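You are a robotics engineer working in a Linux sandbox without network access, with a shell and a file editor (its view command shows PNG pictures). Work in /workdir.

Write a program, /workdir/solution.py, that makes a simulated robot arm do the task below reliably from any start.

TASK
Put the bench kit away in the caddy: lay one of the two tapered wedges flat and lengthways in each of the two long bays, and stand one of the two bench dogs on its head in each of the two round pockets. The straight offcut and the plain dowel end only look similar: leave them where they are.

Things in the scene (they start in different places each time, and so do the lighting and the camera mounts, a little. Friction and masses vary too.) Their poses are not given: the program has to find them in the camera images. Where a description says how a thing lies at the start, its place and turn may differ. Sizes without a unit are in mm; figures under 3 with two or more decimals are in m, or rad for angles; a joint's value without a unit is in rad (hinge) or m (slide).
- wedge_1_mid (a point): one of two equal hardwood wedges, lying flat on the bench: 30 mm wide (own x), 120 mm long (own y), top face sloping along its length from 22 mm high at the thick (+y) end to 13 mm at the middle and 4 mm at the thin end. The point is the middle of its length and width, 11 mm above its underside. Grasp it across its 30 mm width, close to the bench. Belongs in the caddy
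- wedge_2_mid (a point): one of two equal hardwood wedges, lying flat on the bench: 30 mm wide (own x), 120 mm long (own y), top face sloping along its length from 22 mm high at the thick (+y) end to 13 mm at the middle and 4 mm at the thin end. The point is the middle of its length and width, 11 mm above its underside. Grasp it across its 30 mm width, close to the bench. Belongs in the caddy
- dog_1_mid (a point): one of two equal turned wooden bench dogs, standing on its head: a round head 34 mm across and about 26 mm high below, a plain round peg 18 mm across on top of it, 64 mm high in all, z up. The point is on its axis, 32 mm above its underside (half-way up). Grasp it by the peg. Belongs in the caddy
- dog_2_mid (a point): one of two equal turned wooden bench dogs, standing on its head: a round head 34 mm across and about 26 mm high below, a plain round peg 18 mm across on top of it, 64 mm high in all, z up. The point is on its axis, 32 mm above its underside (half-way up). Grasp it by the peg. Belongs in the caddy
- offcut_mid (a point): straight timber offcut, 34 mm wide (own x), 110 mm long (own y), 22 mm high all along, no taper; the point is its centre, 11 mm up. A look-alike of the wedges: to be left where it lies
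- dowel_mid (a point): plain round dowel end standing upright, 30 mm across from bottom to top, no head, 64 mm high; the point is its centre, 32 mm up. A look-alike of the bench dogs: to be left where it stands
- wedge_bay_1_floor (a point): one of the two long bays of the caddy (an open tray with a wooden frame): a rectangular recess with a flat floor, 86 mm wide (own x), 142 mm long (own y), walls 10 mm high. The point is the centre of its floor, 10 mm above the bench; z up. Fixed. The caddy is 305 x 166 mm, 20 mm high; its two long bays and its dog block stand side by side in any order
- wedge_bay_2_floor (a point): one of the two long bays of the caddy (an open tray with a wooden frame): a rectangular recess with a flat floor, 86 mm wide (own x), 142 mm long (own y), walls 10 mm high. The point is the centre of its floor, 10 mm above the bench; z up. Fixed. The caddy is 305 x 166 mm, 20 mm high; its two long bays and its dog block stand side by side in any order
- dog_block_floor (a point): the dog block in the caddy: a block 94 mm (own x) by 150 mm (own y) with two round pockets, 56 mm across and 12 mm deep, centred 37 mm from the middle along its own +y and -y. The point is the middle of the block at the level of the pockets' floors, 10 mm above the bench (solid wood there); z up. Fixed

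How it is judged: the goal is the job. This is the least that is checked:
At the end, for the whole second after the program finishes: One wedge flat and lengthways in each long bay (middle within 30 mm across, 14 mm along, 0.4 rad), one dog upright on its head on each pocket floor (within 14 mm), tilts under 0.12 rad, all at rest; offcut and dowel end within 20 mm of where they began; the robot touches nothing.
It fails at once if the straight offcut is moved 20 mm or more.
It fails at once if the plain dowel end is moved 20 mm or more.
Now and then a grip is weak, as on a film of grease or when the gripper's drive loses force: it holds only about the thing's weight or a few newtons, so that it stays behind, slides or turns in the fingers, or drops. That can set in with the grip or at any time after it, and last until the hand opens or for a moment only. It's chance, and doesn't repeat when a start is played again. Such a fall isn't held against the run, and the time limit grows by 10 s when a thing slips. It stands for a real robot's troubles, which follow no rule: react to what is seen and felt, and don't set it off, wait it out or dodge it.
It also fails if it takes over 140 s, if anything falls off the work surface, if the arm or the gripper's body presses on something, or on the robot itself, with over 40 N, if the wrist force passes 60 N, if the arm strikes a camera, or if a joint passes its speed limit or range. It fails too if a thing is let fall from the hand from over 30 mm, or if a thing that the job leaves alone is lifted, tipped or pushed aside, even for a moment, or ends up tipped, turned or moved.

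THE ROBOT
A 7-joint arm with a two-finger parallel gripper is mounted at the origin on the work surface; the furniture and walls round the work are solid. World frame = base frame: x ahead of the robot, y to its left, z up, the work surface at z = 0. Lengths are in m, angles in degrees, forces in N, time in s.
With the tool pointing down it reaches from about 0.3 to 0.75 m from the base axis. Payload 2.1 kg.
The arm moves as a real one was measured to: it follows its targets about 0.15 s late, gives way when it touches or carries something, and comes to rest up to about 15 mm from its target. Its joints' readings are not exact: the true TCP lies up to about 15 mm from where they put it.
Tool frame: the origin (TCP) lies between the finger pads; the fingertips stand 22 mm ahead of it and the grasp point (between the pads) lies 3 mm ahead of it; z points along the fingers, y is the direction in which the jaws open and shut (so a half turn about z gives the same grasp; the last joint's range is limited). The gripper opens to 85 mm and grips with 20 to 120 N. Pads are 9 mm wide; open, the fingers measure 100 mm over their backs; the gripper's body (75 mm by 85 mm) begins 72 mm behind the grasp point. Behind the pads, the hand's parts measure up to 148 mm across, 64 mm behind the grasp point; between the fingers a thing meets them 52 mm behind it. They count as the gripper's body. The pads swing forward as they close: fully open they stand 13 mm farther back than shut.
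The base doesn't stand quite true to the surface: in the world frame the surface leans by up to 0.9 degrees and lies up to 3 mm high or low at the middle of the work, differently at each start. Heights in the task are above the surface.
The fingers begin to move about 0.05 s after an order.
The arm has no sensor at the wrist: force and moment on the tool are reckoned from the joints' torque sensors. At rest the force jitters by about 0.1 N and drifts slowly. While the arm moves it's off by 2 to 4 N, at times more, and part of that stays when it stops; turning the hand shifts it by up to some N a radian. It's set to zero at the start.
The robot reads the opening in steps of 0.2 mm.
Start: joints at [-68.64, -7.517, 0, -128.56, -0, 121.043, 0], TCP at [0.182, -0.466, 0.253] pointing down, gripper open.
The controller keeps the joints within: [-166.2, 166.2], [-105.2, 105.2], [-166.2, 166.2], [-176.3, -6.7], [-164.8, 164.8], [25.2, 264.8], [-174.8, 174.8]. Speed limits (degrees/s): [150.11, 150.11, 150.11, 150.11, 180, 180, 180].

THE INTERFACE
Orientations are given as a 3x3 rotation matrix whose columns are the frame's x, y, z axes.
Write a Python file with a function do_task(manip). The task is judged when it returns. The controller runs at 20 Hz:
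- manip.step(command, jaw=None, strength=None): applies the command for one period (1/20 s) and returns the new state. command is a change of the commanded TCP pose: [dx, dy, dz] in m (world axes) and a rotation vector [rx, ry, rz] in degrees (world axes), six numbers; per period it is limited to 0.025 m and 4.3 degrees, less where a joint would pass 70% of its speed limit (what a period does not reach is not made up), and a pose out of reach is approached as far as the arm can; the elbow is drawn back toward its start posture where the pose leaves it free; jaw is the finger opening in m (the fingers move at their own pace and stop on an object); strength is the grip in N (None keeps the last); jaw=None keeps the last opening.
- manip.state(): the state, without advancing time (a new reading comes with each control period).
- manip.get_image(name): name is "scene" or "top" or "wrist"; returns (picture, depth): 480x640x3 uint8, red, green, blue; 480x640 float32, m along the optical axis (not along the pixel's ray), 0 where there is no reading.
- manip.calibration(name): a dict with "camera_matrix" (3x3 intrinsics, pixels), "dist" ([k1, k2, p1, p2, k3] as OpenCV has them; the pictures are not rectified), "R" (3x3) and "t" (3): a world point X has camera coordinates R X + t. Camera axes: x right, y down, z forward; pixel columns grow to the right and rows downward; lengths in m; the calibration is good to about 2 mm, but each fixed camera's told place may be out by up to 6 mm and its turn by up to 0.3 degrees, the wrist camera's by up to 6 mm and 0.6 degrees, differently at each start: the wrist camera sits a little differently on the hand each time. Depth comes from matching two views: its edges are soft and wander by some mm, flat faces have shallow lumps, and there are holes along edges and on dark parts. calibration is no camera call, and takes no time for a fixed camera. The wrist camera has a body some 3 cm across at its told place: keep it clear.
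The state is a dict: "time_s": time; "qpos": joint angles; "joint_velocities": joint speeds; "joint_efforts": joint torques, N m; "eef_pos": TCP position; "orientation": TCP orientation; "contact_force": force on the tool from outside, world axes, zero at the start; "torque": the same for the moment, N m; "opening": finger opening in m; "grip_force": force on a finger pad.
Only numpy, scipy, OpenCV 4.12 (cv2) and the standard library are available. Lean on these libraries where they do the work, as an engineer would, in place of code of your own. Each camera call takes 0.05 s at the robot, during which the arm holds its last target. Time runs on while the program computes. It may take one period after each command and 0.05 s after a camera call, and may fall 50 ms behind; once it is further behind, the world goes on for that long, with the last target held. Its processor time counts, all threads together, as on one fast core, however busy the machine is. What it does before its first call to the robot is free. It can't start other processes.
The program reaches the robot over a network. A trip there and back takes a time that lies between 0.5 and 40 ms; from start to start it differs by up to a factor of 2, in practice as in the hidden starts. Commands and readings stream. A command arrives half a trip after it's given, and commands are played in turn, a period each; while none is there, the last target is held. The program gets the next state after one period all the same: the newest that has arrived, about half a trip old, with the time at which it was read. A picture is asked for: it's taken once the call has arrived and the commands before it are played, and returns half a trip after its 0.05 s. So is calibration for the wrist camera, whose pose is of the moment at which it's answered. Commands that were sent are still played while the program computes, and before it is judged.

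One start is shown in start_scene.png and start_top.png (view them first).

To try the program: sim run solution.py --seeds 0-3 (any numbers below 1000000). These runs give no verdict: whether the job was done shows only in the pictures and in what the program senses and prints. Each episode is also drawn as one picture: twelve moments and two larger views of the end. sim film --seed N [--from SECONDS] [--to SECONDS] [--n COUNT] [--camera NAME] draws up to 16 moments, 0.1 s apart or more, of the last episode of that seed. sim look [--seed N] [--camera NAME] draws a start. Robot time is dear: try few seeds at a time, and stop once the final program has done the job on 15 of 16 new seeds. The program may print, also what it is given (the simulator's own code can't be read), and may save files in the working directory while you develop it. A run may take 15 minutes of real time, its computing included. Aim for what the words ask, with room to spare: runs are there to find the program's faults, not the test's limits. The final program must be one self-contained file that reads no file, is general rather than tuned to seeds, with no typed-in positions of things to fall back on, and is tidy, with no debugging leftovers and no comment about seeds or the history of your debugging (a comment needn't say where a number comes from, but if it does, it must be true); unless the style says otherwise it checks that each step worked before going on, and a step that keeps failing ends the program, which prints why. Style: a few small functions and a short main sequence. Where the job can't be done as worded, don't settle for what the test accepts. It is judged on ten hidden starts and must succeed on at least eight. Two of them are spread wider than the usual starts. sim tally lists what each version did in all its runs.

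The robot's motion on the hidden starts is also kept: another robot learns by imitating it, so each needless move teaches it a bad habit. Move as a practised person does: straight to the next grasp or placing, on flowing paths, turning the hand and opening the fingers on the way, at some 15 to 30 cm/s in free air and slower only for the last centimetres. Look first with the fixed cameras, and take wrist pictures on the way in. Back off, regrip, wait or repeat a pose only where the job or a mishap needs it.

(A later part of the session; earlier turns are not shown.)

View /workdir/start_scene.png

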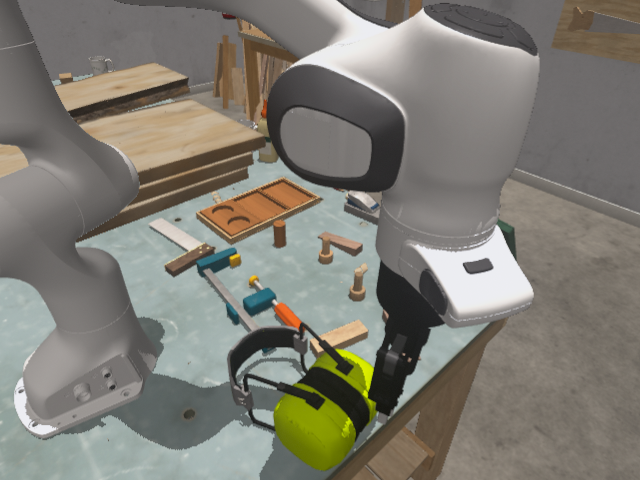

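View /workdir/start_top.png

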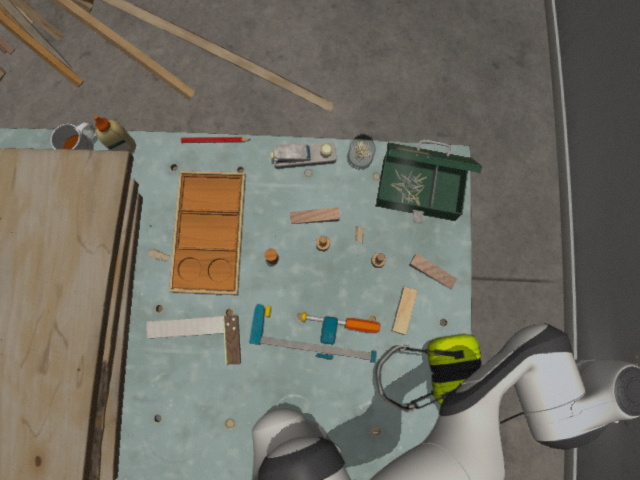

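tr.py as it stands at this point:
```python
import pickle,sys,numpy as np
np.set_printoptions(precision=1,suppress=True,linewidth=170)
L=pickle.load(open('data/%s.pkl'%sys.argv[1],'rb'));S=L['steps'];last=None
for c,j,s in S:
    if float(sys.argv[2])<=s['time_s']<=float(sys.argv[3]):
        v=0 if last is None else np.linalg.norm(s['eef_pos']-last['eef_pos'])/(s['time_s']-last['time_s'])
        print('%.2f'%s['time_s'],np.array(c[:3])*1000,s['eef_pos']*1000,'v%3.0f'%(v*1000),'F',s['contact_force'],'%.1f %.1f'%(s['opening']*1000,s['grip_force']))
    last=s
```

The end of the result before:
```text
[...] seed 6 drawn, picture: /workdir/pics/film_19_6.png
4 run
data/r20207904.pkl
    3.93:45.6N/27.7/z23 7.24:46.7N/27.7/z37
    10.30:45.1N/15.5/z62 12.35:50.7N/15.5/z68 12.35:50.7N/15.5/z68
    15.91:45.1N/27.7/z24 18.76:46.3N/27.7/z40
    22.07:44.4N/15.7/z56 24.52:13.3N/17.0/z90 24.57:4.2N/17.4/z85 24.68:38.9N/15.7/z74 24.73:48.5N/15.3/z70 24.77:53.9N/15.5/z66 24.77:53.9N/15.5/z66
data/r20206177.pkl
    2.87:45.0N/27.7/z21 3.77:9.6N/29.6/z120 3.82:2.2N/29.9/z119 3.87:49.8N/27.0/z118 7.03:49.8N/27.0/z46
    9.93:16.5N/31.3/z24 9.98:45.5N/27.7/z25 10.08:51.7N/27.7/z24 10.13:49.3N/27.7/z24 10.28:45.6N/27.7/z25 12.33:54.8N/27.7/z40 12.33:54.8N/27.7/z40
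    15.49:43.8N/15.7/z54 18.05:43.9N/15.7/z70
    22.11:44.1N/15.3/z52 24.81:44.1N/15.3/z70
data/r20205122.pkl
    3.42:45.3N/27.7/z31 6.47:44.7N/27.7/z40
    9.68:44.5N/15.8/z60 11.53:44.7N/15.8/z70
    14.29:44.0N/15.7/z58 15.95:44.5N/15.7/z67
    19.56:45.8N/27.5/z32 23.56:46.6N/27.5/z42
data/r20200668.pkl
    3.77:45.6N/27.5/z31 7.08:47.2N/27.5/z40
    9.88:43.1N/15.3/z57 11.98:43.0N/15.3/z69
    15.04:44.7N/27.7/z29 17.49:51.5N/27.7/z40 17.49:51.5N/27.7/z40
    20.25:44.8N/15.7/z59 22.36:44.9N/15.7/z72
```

```bash
cd /workdir; grep -h -B2 arrive data/r202*.txt | grep -v '^--' | cut -c1-150 | grep -v caddy| grep -v choose | grep -v route|head -90; python3 tr.py r20200668 16.4 18
```

```text
2.12   fit wedge OK 3341 1.00 p [ 385.9 -313.8    0. ] d [-1.5 -8.7  0. ] dr [0.4 0.2 3.7] tilt 0.4
2.37   fit wedge OK 3102 1.00 p [ 387.4 -313.     0.1] d [1.5 0.8 0.1] dr [-0.3 -0.3 -0.3] tilt 0.2
3.42 arrive err [ 4.9 -5.8 -2.2  0.9 -0.7 -0.6] push [ 1.1  0.  -0.7] level [ 0.   0.   6.8 -0.  -1.   0.5]
6.47   fit wedge OK 2834 0.98 p [489.8 258.   74.7] d [ 8.  -1.   0.1] dr [-0.1 -0.2 -0.5] tilt 0.4
7.08 arrive err [ 3.2 -1.   0.2  0.1 -1.   1.4] push [-3.4 -1.9 11.3] level [ 0.   0.   7.  -0.  -0.2 -0.4]
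8.62   fit bench dog OK 1140 0.99 p [514.4  44.6  -0.3] d [ 6.1 -4.2 -0.3] dr [ 0.5 -0.3  0. ] tilt 0.6
9.03   fit bench dog OK 1014 0.98 p [514.   44.9  -0.3] d [-0.4  0.3  0. ] dr [-0.4  0.2 -0. ] tilt 0.2
9.48 arrive err [ 1.6  0.  -0.3  1.3  0.8 -0. ] push [-0.4 -1.2 -0.4] level [ 0.   0.   5.4 -0.  -0.8 -0.4]
11.38   fit bench dog OK 998 0.98 p [411.9 291.9  66.6] d [0.2 2.9 2.6] dr [ 0.2 -0.1  0. ] tilt 0.9
11.98 arrive err [-0.6 -1.1 -0.8 -0.7 -0.2  1.8] push [-3.6 -1.9  6.2] level [ 0.   0.   8.3 -0.  -0.2 -0.6]
14.09   fit wedge OK 3145 1.00 p [454.6 -16.9   0.1] d [ 8.  -1.6  0.1] dr [-0.2  0.3  0.4] tilt 0.4
14.39   fit wedge OK 3080 1.00 p [453.8 -14.7   0.2] d [-0.8  2.2  0. ] dr [-0.4  0.1 -0.7] tilt 0.7
14.79 arrive err [ 3.8 -1.2 -0.6  1.4 -0.5  0.1] push [-0.  -0.6  0.7] level [ 0.   0.   6.8 -0.  -0.7 -0.4]
16.74   fit wedge OK 2874 0.98 p [574.9 252.7  64.4] d [1.4 2.7 2.6] dr [-0.2  0.3  2.3] tilt 0.7
17.49 arrive err [ 4.3 -1.6 -0.5 -1.2 -1.1  0.5] push [-6.6 -4.9 28.3] level [ 0.   0.   7.5 -0.  -0.4 -0.5]
19.10   fit bench dog OK 1145 1.00 p [571.5  16.3  -0.2] d [ 2.2 -6.3 -0.2] dr [0.3 0.  0. ] tilt 0.3
19.50   fit bench dog OK 1024 0.98 p [570.1  16.2  -0.1] d [-1.4 -0.1  0.1] dr [-0.7 -0.1  0. ] tilt 0.3
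19.90 arrive err [ 0.1  0.3  1.3  0.4 -0.  -0.3] push [-0.3  0.2  0.9] level [ 0.   0.   6.3 -0.  -0.8 -0.2]
21.76   fit bench dog OK 942 0.96 p [414.2 222.4  65.7] d [0.5 1.1 2.2] dr [ 0.2  0.  -0. ] tilt 1.3
22.36 arrive err [-3.4 -2.7  1.  -0.2  0.2 -0.2] push [-0.9 -0.   0. ] level [ 0.   0.   7.8 -0.  -0.2 -0.4]
2.26   fit wedge OK 3579 1.00 p [ 407.  -262.9    0.2] d [10.2 -7.8  0.2] dr [-0.1 -0.   0.9] tilt 0.1
2.57   fit wedge OK 3522 1.00 p [ 408.1 -263.3    0.3] d [ 1.2 -0.4  0.1] dr [0.1 0.3 0.2] tilt 0.3
3.07 arrive err [-1.   0.3 -0.1 -1.2 -0.2 -0.1] push [-0.1  0.5 -0.3] level [ 0.   0.   7.6 -0.  -1.3  0.3]
5.87   fit wedge OK 3308 0.98 p [431.  230.1  91.3] d [-0.6 -2.9  2.1] dr [-0.  -0.2 -2.1] tilt 0.8
6.47 arrive err [ 2.7 -0.9  0.1 -0.6 -0.1  0.8] push [-0.2 -0.5 -0.3] level [ 0.   0.   6.  -0.  -0.5 -0.5]
7.83   fit bench dog OK 974 0.97 p [499.3  52.1  -0.3] d [10.5 -8.1 -0.3] dr [-0.5  0.5  0. ] tilt 0.7
8.23   fit bench dog OK 1010 0.97 p [499.2  51.9  -0.3] d [-0.1 -0.2 -0. ] dr [ 0.5 -0.8  0. ] tilt 0.4
9.28 arrive err [ 5.5  0.7  0.5  0.9 -0.  -0.5] push [ 0.4 -0.6 -0.8] level [ 0.   0.   5.  -0.  -0.9 -0.3]
10.88   fit bench dog OK 988 0.96 p [537.2 241.   63.6] d [5.4 1.6 0.2] dr [0.2 0.4 0. ] tilt 1.0
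11.53 arrive err [ 2.6 -2.2 -0.4 -0.2 -0.9  1.5] push [-0.2  0.2  0.5] level [ 0.   0.   5.8 -0.  -0.7 -0.6]
13.09   fit bench dog OK 990 0.98 p [583.7  46.1  -0.3] d [11.9 -3.8 -0.3] dr [-0.3 -0.8  0. ] tilt 0.9
13.49   fit bench dog OK 979 0.97 p [582.4  45.7  -0.1] d [-1.3 -0.4  0.2] dr [-0.5  0.5 -0. ] tilt 0.8
13.89 arrive err [ 1.4  0.9  0.6  0.2  0.1 -0.2] push [-0.1 -0.3 -0.4] level [ 0.   0.   5.9 -0.  -1.  -0.4]
15.25   fit bench dog OK 907 0.97 p [542.7 176.2  64.4] d [0.4 0.1 2.7] dr [0.9 1.2 0. ] tilt 2.1
15.95 arrive err [-1.9 -1.1 -0.5 -0.1 -0.2  0.2] push [-0.6  0.3  0.2] level [ 0.   0.   5.8 -0.  -0.8 -0.5]
18.35   fit wedge OK 3059 1.00 p [ 518.  -233.2   -0.1] d [12.3 -5.9 -0.1] dr [0.3 0.2 2.4] tilt 0.4
18.66   fit wedge OK 3088 1.00 p [ 517.  -233.9   -0.3] d [-1.  -0.7 -0.2] dr [-0.1 -0.   0.7] tilt 0.3
19.21 arrive err [ 4.  -2.6 -0.7 -0.2  0.3  0.1] push [ 0.3 -0.2 -0.2] level [ 0.   0.   7.6 -0.  -1.6 -0.2]
22.71   fit wedge OK 2803 0.98 p [633.1 214.5 109.6] d [ 3.1 -1.5 -1. ] dr [ 3.5  0.4 -1.6] tilt 4.1
23.56 arrive err [ 1.  -3.   1.7 -0.2 -0.5 -0.7] push [-0.2  0.7 -0.2] level [ 0.   0.   5.5 -0.  -0.9 -0.6]
1.87   fit wedge OK 3504 1.00 p [ 368.7 -365.3    0.2] d [ 1.2 -6.5  0.2] dr [-0.  -0.2 -1.7] tilt 0.2
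2.12   fit wedge OK 3498 1.00 p [ 368.6 -365.2    0.1] d [-0.1  0.2 -0.1] dr [ 0.1  0.  -0.1] tilt 0.2
2.57 arrive err [-0.4 -2.9  0.7  2.1  0.1  0.1] push [-0.6 -0.8  0.3] level [ 0.   0.  -2.   0.  -0.4 -0.3]
6.03   fit wedge OK 3378 0.98 p [448.1 282.4  71.9] d [ 3.   0.2 -3.1] dr [ 0.8 -0.4  1.4] tilt 0.6
7.03 arrive err [ 3.6  2.6  0.7  0.5 -0.1 -1.2] push [1.  1.  1.5] level [ 0.   0.   5.9  0.   0.8 -1.3]
8.97   fit wedge OK 3373 1.00 p [453.3 -38.7   0.1] d [ 5.6 -4.4  0.1] dr [-0.3 -0.1 -0.7] tilt 0.3
9.28   fit wedge OK 3172 1.00 p [453.  -39.5   0.1] d [-0.3 -0.8  0. ] dr [0.1 0.2 0.4] tilt 0.2
9.73 arrive err [ 0.7  0.  -1.3  0.5 -0.1 -0. ] push [ 0.2 -0.1  0.1] level [ 0.   0.   1.5  0.   0.1 -0.9]
11.68   fit wedge OK 2663 0.98 p [536.5 259.   60.5] d [0.6 1.7 1.4] dr [0.2 0.  1.2] tilt 0.6
12.33 arrive err [ 2.2 -2.7  0.7 -0.3 -0.9  1.6] push [-7.3 -3.2 11.2] level [ 0.   0.   6.2  0.   0.5 -1.3]
14.29   fit bench dog OK 762 0.97 p [546.9 -84.8  -0.2] d [ 5.3 -7.8 -0.2] dr [ 0.4 -1.2 -0. ] tilt 1.3
14.69   fit bench dog OK 958 0.98 p [544.9 -85.   -0.7] d [-2.  -0.1 -0.5] dr [-0.5  2.3  0. ] tilt 1.1
15.09 arrive err [ 2.  -0.2  0.7  0.2 -0.1  0. ] push [-0.8  0.   0.1] level [ 0.   0.   2.1  0.  -0.3 -1.1]
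17.40   fit bench dog OK 884 0.96 p [639.  282.5  60.9] d [3.2 1.5 2.8] dr [ 0.4 -1.4  0. ] tilt 0.7
18.05 arrive err [ 0.6 -3.1  0.7 -0.3 -1.1  1.5] push [1.3 0.4 0.7] level [ 0.   0.   7.4 -0.   0.3 -1.4]
20.75   fit bench dog OK 774 0.96 p [ 478.  -175.    -0.6] d [ 1.  -3.5 -0.6] dr [0.9 0.4 0. ] tilt 1.0
21.21   fit bench dog OK 955 0.98 p [ 477.5 -176.1   -0.9] d [-0.5 -1.  -0.3] dr [-1.1  0.2  0. ] tilt 0.6
21.71 arrive err [ 2.1 -1.7  0.4 -0.  -0.2  0. ] push [-0.2 -0.  -0.1] level [ 0.   0.  -0.3 -0.  -0.2 -1.1]
24.16   fit bench dog OK 876 0.96 p [626.7 206.8  59.4] d [2.7 0.8 2.6] dr [ 0.2 -0.4 -0. ] tilt 0.1
24.81 arrive err [ 1.7 -2.2  1.5 -0.3 -0.7  1.7] push [ 0.8 -0.1  0.2] level [ 0.   0.   6.2 -0.   0.3 -1.3]
2.23   fit wedge OK 3591 1.00 p [ 372.4 -263.2    0.3] d [ 0.2 -2.7  0.3] dr [-0.1 -0.1  0.1] tilt 0.1
2.53   fit wedge OK 3499 1.00 p [ 373.7 -263.3    0.3] d [ 1.3 -0.1 -0. ] dr [ 0.5 -0.3 -0.2] tilt 0.6
3.58 arrive err [ 5.5 -4.5 -2.7  0.1 -0.6 -0.6] push [-0.4  0.6 -0.8] level [ 0.   0.  -1.3  0.  -1.2 -1.4]
6.59   fit wedge OK 3346 0.98 p [517.3 274.7  81.2] d [-1.3 -2.2 -0.4] dr [-0.6  0.5 -0.5] tilt 1.2
7.24 arrive err [ 4.6  1.3  0.7 -1.5 -0.7  0.6] push [-1.8 -3.2  9.4] level [ 0.   0.   3.2  0.  -0.2 -1.9]
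8.49   fit bench dog OK 1022 0.97 p [645.9 151.7  -0.1] d [ 5.2  2.9 -0.1] dr [-0.   0.1 -0. ] tilt 0.1
8.85   fit bench dog OK 1003 0.97 p [645.7 150.7  -0.2] d [-0.2 -1.  -0.1] dr [ 0.  -0.5  0. ] tilt 0.4
9.90 arrive err [ 1.  -0.6 -1.6  0.7 -0.3 -0.2] push [ 1.1  0.  -0.5] level [ 0.   0.   5.3  0.  -0.6 -1.8]
11.70   fit bench dog OK 979 0.96 p [459.1 310.5  62.1] d [-0.2 -0.  -3.9] dr [-0.3  0.5 -0. ] tilt 1.8
12.35 arrive err [-1.6 -4.6 -1.2 -0.2  0.3 -0.3] push [-6.7 -8.5 42.7] level [ 0.   0.   2.9  0.  -0.  -1.9]
14.91   fit wedge OK 3335 0.97 p [452.9 -92.5   0.3] d [3.9 0.2 0.3] dr [ 0.1 -0.2  1.7] tilt 0.2
15.21   fit wedge OK 3536 0.98 p [454.6 -92.7   0.6] d [ 1.7 -0.1  0.3] dr [-0.1  0.1 -0.4] tilt 0.1
15.56 arrive err [-1.4  1.2  1.1  1.4 -0.   1.8] push [ 0.2 -0.9 -0.2] level [ 0.   0.   0.8  0.  -0.8 -1.9]
18.01   fit wedge OK 3334 0.98 p [614.6 290.3  83.5] d [-1.1  4.5  4. ] dr [0.9 0.6 2.4] tilt 0.7
18.76 arrive err [ 5.9  1.2  0.5 -1.4  0.1  0.3] push [-2.4 -1.2  8.8] level [ 0.   0.   6.1  0.  -0.5 -1.9]
20.87   fit bench dog OK 1128 0.97 p [ 606.6 -100.3   -0.3] d [ 5.6 -2.7 -0.3] dr [0.4 0.1 0. ] tilt 0.4
21.27   fit bench dog OK 1019 0.98 p [ 606.6 -100.7   -0.2] d [-0.  -0.4  0.2] dr [-0.9 -0.8 -0. ] tilt 0.9
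21.67 arrive err [ 2.1 -0.3  1.1  0.4 -0.1 -0.1] push [-0.3 -0.2 -0.1] level [ 0.   0.   3.7  0.  -1.  -1.4]
24.07   fit bench dog OK 965 0.95 p [470.2 242.2  66.6] d [0.8 1.7 2.4] dr [ 0.1  1.  -0. ] tilt 4.0
24.77 arrive err [-3.5 -1.9  0.9 -0.1  0.5 -0.7] push [-8.5 -5.9 36. ] level [ 0.   0.   2.5  0.1 -0.1 -1.8]
16.44 [ 6.  11.7  0.6] [545.2 202.1  91. ] v265 F [-0.5 -1.4  0.7] 27.7 44.7
16.49 [ 5.9 11.5  0.4] [551.2 213.8  91.6] v264 F [-0.1 -1.4 -1.1] 27.7 44.7
16.54 [ 5.7 11.1  0. ] [557.  225.5  92.3] v261 F [-1.  -0.8 -0.6] 27.7 44.7
16.59 [ 5.4 10.4 -0.6] [562.6 237.   93. ] v258 F [-0.2 -0.4 -1.1] 27.7 44.7
16.64 [ 4.9  9.4 -1.4] [568.1 248.3  93.5] v251 F [ 0.6 -1.9 -0.1] 27.7 44.7
16.69 [ 4.1  7.8 -2.5] [573.5 259.2  93.7] v242 F [ 0.4 -2.2 -0.3] 27.7 44.7
16.79 [ 3.   5.5 -3.4] [583.  278.5  91.6] v216 F [ 0.1 -1.2  0.6] 27.7 44.7
16.84 [ 2.1  3.2 -4.4] [586.7 285.2  89. ] v161 F [-0.6 -1.2  0.3] 27.7 44.7
16.89 [ 1.   1.1 -5. ] [589.6 289.4  85.6] v124 F [ 0.4 -0.7  0.3] 27.7 44.7
16.94 [ 0.1 -0.6 -5.2] [592.4 292.   81.6] v111 F [ 0.1 -0.3  1.1] 27.7 44.7
16.99 [-0.6 -1.4 -5.3] [594.5 293.2  76.8] v107 F [ 0.6 -0.3  0.8] 27.7 44.7
17.04 [-0.9 -1.6 -4.6] [595.3 292.8  71.4] v109 F [ 1.3 -0.7  0.7] 27.7 44.7
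17.09 [-0.8 -1.  -4. ] [594.8 291.1  65.6] v122 F [2.  0.4 0.8] 27.7 44.7
17.14 [-0.6 -0.3 -3.4] [593.6 288.6  59.9] v125 F [ 1.3 -0.3 -0.1] 27.7 44.7
17.19 [-0.3  0.3 -2.9] [593.2 286.7  55.2] v103 F [ 0.6 -0.7 -0.2] 27.7 44.7
17.24 [-0.2  0.5 -2.3] [593.6 285.8  51.2] v 81 F [ 0.5 -0.7  0.2] 27.7 44.7
17.29 [-0.4  0.6 -1.3] [594.1 285.7  47.9] v 67 F [-0.1 -0.6 -0.3] 27.7 44.7
17.34 [-0.5  0.6 -1. ] [594.5 286.   45.1] v 57 F [0.6 0.1 0.1] 27.7 44.7
17.39 [-0.6  0.5 -0.7] [594.8 286.1  42.9] v 46 F [ 1.  -0.4  0.4] 27.7 44.7
17.44 [-0.7  0.5 -0.3] [595.1 286.4  41. ] v 38 F [ 0.5 -0.7  1.3] 27.7 44.7
17.49 [-0.8  0.4  0.1] [595.6 287.1  39.5] v 34 F [-7.5 -5.9 30.3] 27.7 51.5
17.54 [ 3.4 -1.3 -0. ] [595.8 287.5  39.9] v 13 F [ 0.2 -1.7  1.8] 27.7 44.8
17.59 [0. 0. 0.] [596.1 288.4  39.6] v 19 F [-0.1 -1.3  0.3] 33.5 0.0
17.64 [0. 0. 0.] [595.7 288.6  39. ] v 14 F [-0.2 -0.8 -0.7] 41.1 0.0
17.69 [0.  0.  1.7] [595.6 288.5  38.9] v  4 F [ 0.2 -1.  -0.1] 48.5 0.0
17.74 [ 0.  -0.1  3.4] [595.6 288.4  38.9] v  1 F [ 0.3 -1.  -0.2] 51.9 0.0
17.79 [ 0.  -0.1  5.1] [595.7 288.4  39. ] v  2 F [ 0.4 -1.  -0.5] 51.9 0.0
17.84 [-0.  -0.1  6.8] [595.9 288.5  39.6] v 13 F [ 0.1 -1.1 -1.5] 51.9 0.0
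17.95 [-0.2 -1.7  8.3] [598.2 289.6  45.5] v 59 F [ 0.1 -0.4 -2.4] 51.9 0.0
18.00 [-0.6 -4.   9.1] [600.  290.5  50.1] v100 F [-0.8 -1.2 -2.8] 46.8 0.0
```

```bash
cd /workdir; cat > js.py <<'E'
import pickle,glob,numpy as np,cv2,sys
from scipy.spatial.transform import Rotation as Ro
np.set_printoptions(precision=3,suppress=True,linewidth=170)
DH=[(0,.333,0),(0,0,-1),(0,.316,1),(.0825,0,1),(-.0825,.384,-1),(0,0,1),(.088,0,1)]
def fk(q):
    R=np.eye(3);p=np.zeros(3);A=[];O=[]
    for (a,d,al),t in zip(DH,q):
        p=p+R[:,0]*a;R=R@Ro.from_euler('XZ',[al*np.pi/2,t]).as_matrix();p=p+R[:,2]*d;A.append(R[:,2]);O.append(p)
    return R,p,np.array(A),np.array(O)
def load(f):
    L=pickle.load(open(f,'rb'));s0=L['cal_wrist'][1];p=s0['eef_pos'].copy();R=s0['orientation'];out=[]
    for c,j,s in L['steps']:
        p=p+c[:3];R=Ro.from_rotvec(c[3:],degrees=True).as_matrix()@R
        q=np.radians(s['qpos']);Rk,pk,A,O=fk(q)
        J=np.vstack([np.cross(A,s['eef_pos']-O).T,A.T])[:,[0,1,3,4,5,6]]
        e=np.linalg.solve(J,np.r_[p-s['eef_pos'],Ro.from_matrix(R@s['orientation'].T).as_rotvec()])
        out.append([s['time_s'],*np.degrees(e),*s['joint_velocities'][[0,1,3,4,5,6]],*s['qpos']])
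    return np.array(out),Rk.T@(s['eef_pos']-pk)
if __name__=='__main__':
    D=[]
    for f in sorted(glob.glob('data/r*.pkl'))[:5]:
        d,o=load(f);print(o,d[:,15].min(),d[:,15].max());D.append(d)
    ims=[]
    for j in range(6):
        I=np.full((500,640,3),255,np.uint8);cv2.line(I,(320,0),(320,500),(0,0,0))
        for g in range(-3,4):cv2.line(I,(0,250+g*80),(640,250+g*80),(200,200,200))
        for d,col in zip(D,[(255,0,0),(0,150,0),(0,0,255),(200,0,200),(0,150,200)]):
            for r in d: cv2.circle(I,(int(320+r[7+j]*20),int(250-r[1+j]*80)),1,col,-1)
        ims.append(I)
    cv2.imwrite('v.png',np.vstack([np.hstack(ims[:3]),np.hstack(ims[3:])]))
    d=D[1];np.set_printoptions(precision=2)
    print(d[(d[:,0]>2)&(d[:,0]<4.2),:13])
E
python3 js.py
```

View /workdir/v.png

```text
[ 0.    -0.     0.276] -18.48444909518439 22.22729670436536
[-0.     0.     0.276] -13.216915224548881 23.93903056326653
[-0.     0.     0.276] -12.19159121042288 28.363620192480877
[ 0.    -0.     0.276] -11.860276035319114 26.452362659970706
[-0.     0.     0.276] -28.08113944310459 25.11128219723915
[[  2.02   2.55  -1.31  -4.75  -0.8    5.59  11.72  21.51   0.73 -20.47  -4.3   21.46  68.89]
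 [  2.07   2.2   -1.18  -4.54  -0.83   5.56  10.64  20.87   0.13 -20.72  -4.11  21.52  64.96]
 [  2.17   0.78  -0.75  -2.99  -1.14   4.39   6.54  16.71   0.21 -18.78  -4.17  19.97  48.17]
 [  2.22   0.36  -0.36  -2.67  -1.61   4.53   5.31  10.49  -0.07 -14.01  -3.21  16.03  33.22]
 [  2.27   0.02   0.2   -2.35  -2.11   4.76   4.15   5.72  -0.03 -11.69  -5.18  15.02  25.63]
 [  2.32  -0.29   0.92  -1.91  -2.56   4.95   2.98   2.58   0.14 -11.4   -7.72  15.52  18.25]
 [  2.42  -0.51   1.53  -0.81  -2.51   4.12   1.59   1.63   4.28  -8.85  -8.74  16.47   5.39]
 [  2.47  -0.57   2.18  -0.28  -2.92   4.12   0.93   0.7    5.76  -5.33  -6.9   13.49   0.32]
 [  2.52  -0.51   2.72   0.11  -3.     4.12   0.59   1.01   7.87  -2.53  -9.79  13.31   0.05]
 [  2.57  -0.35   3.05   0.4   -2.68   4.02   0.36   1.56  10.69  -0.16 -11.5   13.27  -0.02]
 [  2.62  -0.18   3.17   0.65  -2.26   3.73   0.06   2.05  12.97   0.06  -9.99  14.52   0.05]
 [  2.67  -0.05   3.05   0.92  -1.88   3.23  -0.31   2.6   14.31   0.08  -7.41  14.97  -0.04]
 [  2.72   0.03   2.86   1.23  -1.56   2.62  -0.79   3.12  14.7    0.1   -5.23  14.46  -0.  ]
 [  2.77   0.06   2.56   1.5   -1.27   1.99  -1.28   3.31  14.08   1.5   -3.73  11.83  -0.02]
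 [  2.82   0.02   2.18   1.67  -1.01   1.4   -1.7    3.25  12.87   3.74  -1.92   8.12  -2.74]
 [  2.87  -0.05   1.73   1.69  -0.81   0.9   -1.98   3.02  11.09   5.82   0.05   4.32  -5.52]
 [  2.92  -0.13   1.24   1.56  -0.62   0.52  -2.13   2.36   8.74   7.1    0.03   0.75  -7.03]
 [  2.97  -0.19   0.8    1.33  -0.44   0.27  -2.15   1.63   6.29   7.18  -0.01   0.06  -7.51]
 [  3.02  -0.23   0.45   1.06  -0.26   0.04  -2.08   0.86   3.68   6.23  -0.02   0.03  -7.66]
 [  3.07  -0.23   0.17   0.79  -0.07  -0.17  -1.95   0.31   1.42   4.63  -0.     0.02  -7.26]
 [  3.12  -0.19  -0.03   0.55   0.14  -0.39  -1.78   0.11  -0.25   2.78  -0.05   0.13  -6.32]
 [  3.17  -0.14  -0.21   0.33   0.35  -0.6   -1.6    0.15  -0.1    1.83   0.05   0.06  -5.04]
 [  3.22  -0.07  -0.39   0.14   0.56  -0.82  -1.44   0.33  -0.08   0.72  -0.09   0.01  -3.59]
 [  3.27   0.01  -0.57  -0.01   0.79  -1.03  -1.32   0.66  -0.01   0.02  -0.02  -0.21  -2.06]
 [  3.32   0.08  -0.76  -0.14   1.03  -1.25  -1.25   1.19  -0.03   0.04   0.05   0.13  -0.73]
 [  3.37   0.14  -0.94  -0.28   1.27  -1.46  -1.23   1.57  -0.02  -0.01  -0.04  -0.05  -0.03]
 [  3.42   0.18  -1.13  -0.42   1.53  -1.68  -1.22   1.83   0.09  -0.07  -0.08  -0.1    0.02]
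 [  3.47   0.21  -1.31  -0.56   1.76  -1.88  -1.22   2.07  -0.04   0.02   1.37  -0.77   0.06]
 [  3.52   0.18  -1.31  -0.55   1.7   -1.8   -1.25   2.23  -0.01   0.03   2.69  -2.42   0.03]
 [  3.57   0.14  -1.31  -0.55   1.58  -1.64  -1.27   2.3   -0.26  -0.11   3.05  -3.22   0.01]
 [  3.62   0.11  -1.29  -0.55   1.48  -1.51  -1.29   2.42  -0.29  -0.03   2.26  -1.62  -0.  ]
 [  3.67   0.09  -1.17  -0.55   1.44  -1.41  -1.33   2.22  -2.89  -0.16   1.63  -2.35   0.04]
 [  3.72   0.08  -1.07  -0.54   1.41  -1.29  -1.36   2.4   -1.29  -0.04   1.43  -1.92  -0.03]
 [  3.77   0.07  -1.05  -0.54   1.4   -1.23  -1.4    2.34   0.1   -0.02   1.25  -0.46  -0.01]
 [  3.82   0.09  -1.37  -0.56   1.55  -1.51  -1.56   2.36   0.1   -0.49   1.13  -0.08  -0.06]
 [  3.87   0.16  -2.1   -0.67   1.92  -2.11  -1.83   2.16   0.07  -0.32   1.16   0.02  -0.  ]
 [  3.92   0.28  -3.15  -0.87   2.4   -2.97  -2.17   1.79  -0.76  -0.03   1.89  -0.76  -0.18]
 [  3.97   0.51  -4.45  -1.18   2.89  -3.97  -2.49   1.31  -3.72   0.     3.55  -4.14  -1.5 ]
 [  4.02   0.87  -5.88  -1.62   3.34  -4.96  -2.7    1.04  -8.67   0.05   4.98  -9.18  -2.78]
 [  4.07   1.38  -7.3   -2.18   3.73  -5.81  -2.75   2.2  -15.51  -0.03   6.25 -15.7   -3.37]
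 [  4.12   1.98  -8.28  -2.83   3.89  -6.15  -2.56   4.33 -22.92  -0.01   7.33 -23.11  -3.28]
 [  4.17   2.65  -8.74  -3.56   3.85  -5.89  -2.16   7.73 -30.12  -0.     8.16 -30.49  -2.11]]
```

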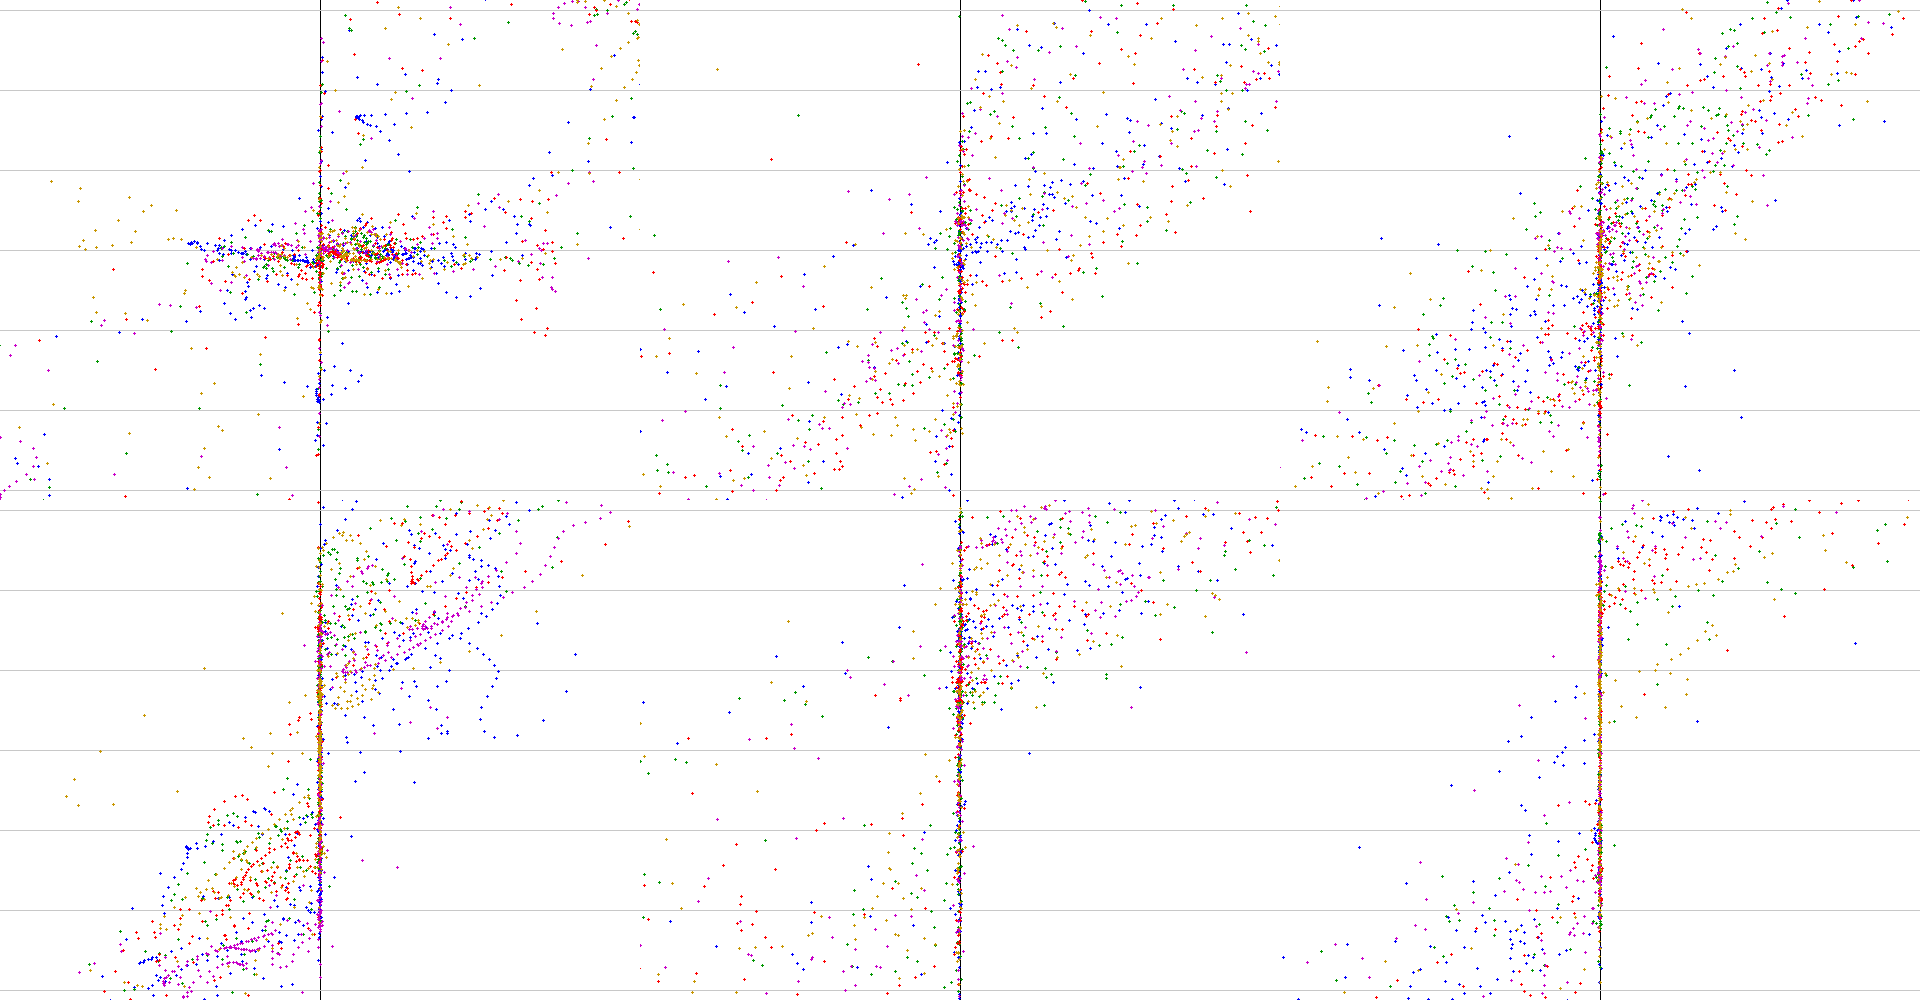

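```bash
cd /workdir; cat > js2.py <<'E'
from js import *
def load(f):
    L=pickle.load(open(f,'rb'));s0=L['cal_wrist'][1];p=s0['eef_pos'].copy();R=s0['orientation'];out=[];T=[];P=[];RR=[]
    for c,j,s in L['steps']:
        p=p+c[:3];R=Ro.from_rotvec(c[3:],degrees=True).as_matrix()@R;T.append(s['time_s']);P.append(p);RR.append(R)
    from scipy.spatial.transform import Slerp
    sl=Slerp(T,Ro.from_matrix(RR));P=np.array(P)
    for c,j,s in L['steps'][5:]:
        t=s['time_s']-.1;p=np.array([np.interp(t,T,a) for a in P.T]);R=sl(t).as_matrix()
        q=np.radians(s['qpos']);Rk,pk,A,O=fk(q)
        J=np.vstack([np.cross(A,s['eef_pos']-O).T,A.T])
        e=np.linalg.pinv(J)@np.r_[p-s['eef_pos'],Ro.from_matrix(R@s['orientation'].T).as_rotvec()]
        out.append([s['time_s'],*np.degrees(e),*s['joint_velocities'],*s['joint_efforts']])
    return np.array(out)
ims=[]
for f in sorted(glob.glob('data/r*.pkl'))[:5]:
    d=load(f);r=[]
    for j in range(7):
        v=d[:,8+j];a=np.gradient(v,d[:,0]);m=(abs(v)>1)&(abs(v)<25)
        X=np.c_[np.sign(v),v,a,np.ones(len(v)),d[:,0]/25][m];c=np.linalg.lstsq(X,d[m,1+j])[0];r.append([*c,np.std(X@c-d[m,1+j])])
    print(np.array(r).T);print()
    if len(ims)<1:
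        for j in range(7):
            I=np.full((200,1800,3),255,np.uint8)
            for g in range(-3,4):cv2.line(I,(0,100+g*30),(1800,100+g*30),(200,200,200) if g else 0)
            cv2.polylines(I,[np.int32(np.c_[d[:,0]*60,100-d[:,1+j]*30])],0,(255,0,0));cv2.polylines(I,[np.int32(np.c_[d[:,0]*60,100-d[:,8+j]*3])],0,(0,0,255));ims.append(I)
cv2.imwrite('v.png',np.vstack(ims))
E
python3 js2.py
```

View /workdir/v.png

```text
[[ 0.246  0.299  0.144  0.202  0.912  1.511  1.404]
 [ 0.022  0.126  0.037  0.144  0.091  0.078  0.108]
 [ 0.004  0.008 -0.003  0.004 -0.006  0.004  0.001]
 [-0.113 -0.358 -0.06   0.193 -0.317 -0.313 -0.076]
 [ 0.057  0.182  0.087 -0.412  0.082  0.438  0.458]
 [ 0.334  0.438  0.33   0.606  0.466  0.711  0.562]]

[[ 0.315  0.542  0.041  0.497  1.117  1.357  1.503]
 [ 0.038  0.104  0.031  0.119  0.082  0.072  0.036]
 [ 0.004  0.006 -0.     0.004 -0.003  0.005 -0.001]
 [-0.412 -0.442  0.102  0.147  0.019 -0.18  -0.227]
 [ 0.389  0.271 -0.11  -0.591  0.433  0.357  0.279]
 [ 0.394  0.428  0.473  0.56   0.294  0.75   0.585]]

[[ 0.535  0.452  0.299  0.538  1.02   1.529  1.658]
 [ 0.022  0.102  0.006  0.119  0.09   0.045  0.032]
 [ 0.003  0.01   0.002  0.001 -0.005  0.003 -0.002]
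 [-0.419 -0.557  0.131 -0.146  0.181  0.423 -0.571]
 [ 0.452  0.443 -0.214  0.007  0.231 -0.769  0.798]
 [ 0.286  0.545  0.404  0.615  0.35   0.729  0.526]]

[[ 0.636  0.487  0.27   0.591  1.191  1.59   1.836]
 [ 0.02   0.11  -0.01   0.13   0.065  0.084  0.053]
 [ 0.004  0.007  0.002  0.002 -0.006  0.004  0.   ]
 [-0.36  -0.488 -0.018  0.016 -0.432 -0.327 -0.327]
 [ 0.781  0.414 -0.252 -0.391  0.217  0.561  0.749]
 [ 0.325  0.426  0.49   0.638  0.287  0.805  0.571]]

[[ 0.289  0.508 -0.095  0.645  0.873  1.544  1.648]
 [ 0.031  0.108  0.058  0.113  0.1    0.073  0.037]
 [ 0.002  0.008 -0.002  0.004 -0.004  0.004 -0.001]
 [-0.281 -0.442  0.019  0.165 -0.375 -0.262 -0.205]
 [ 0.34   0.197 -0.145 -0.756  0.978  0.542  0.128]
 [ 0.473  0.531  0.52   0.713  0.34   0.772  0.481]]
```

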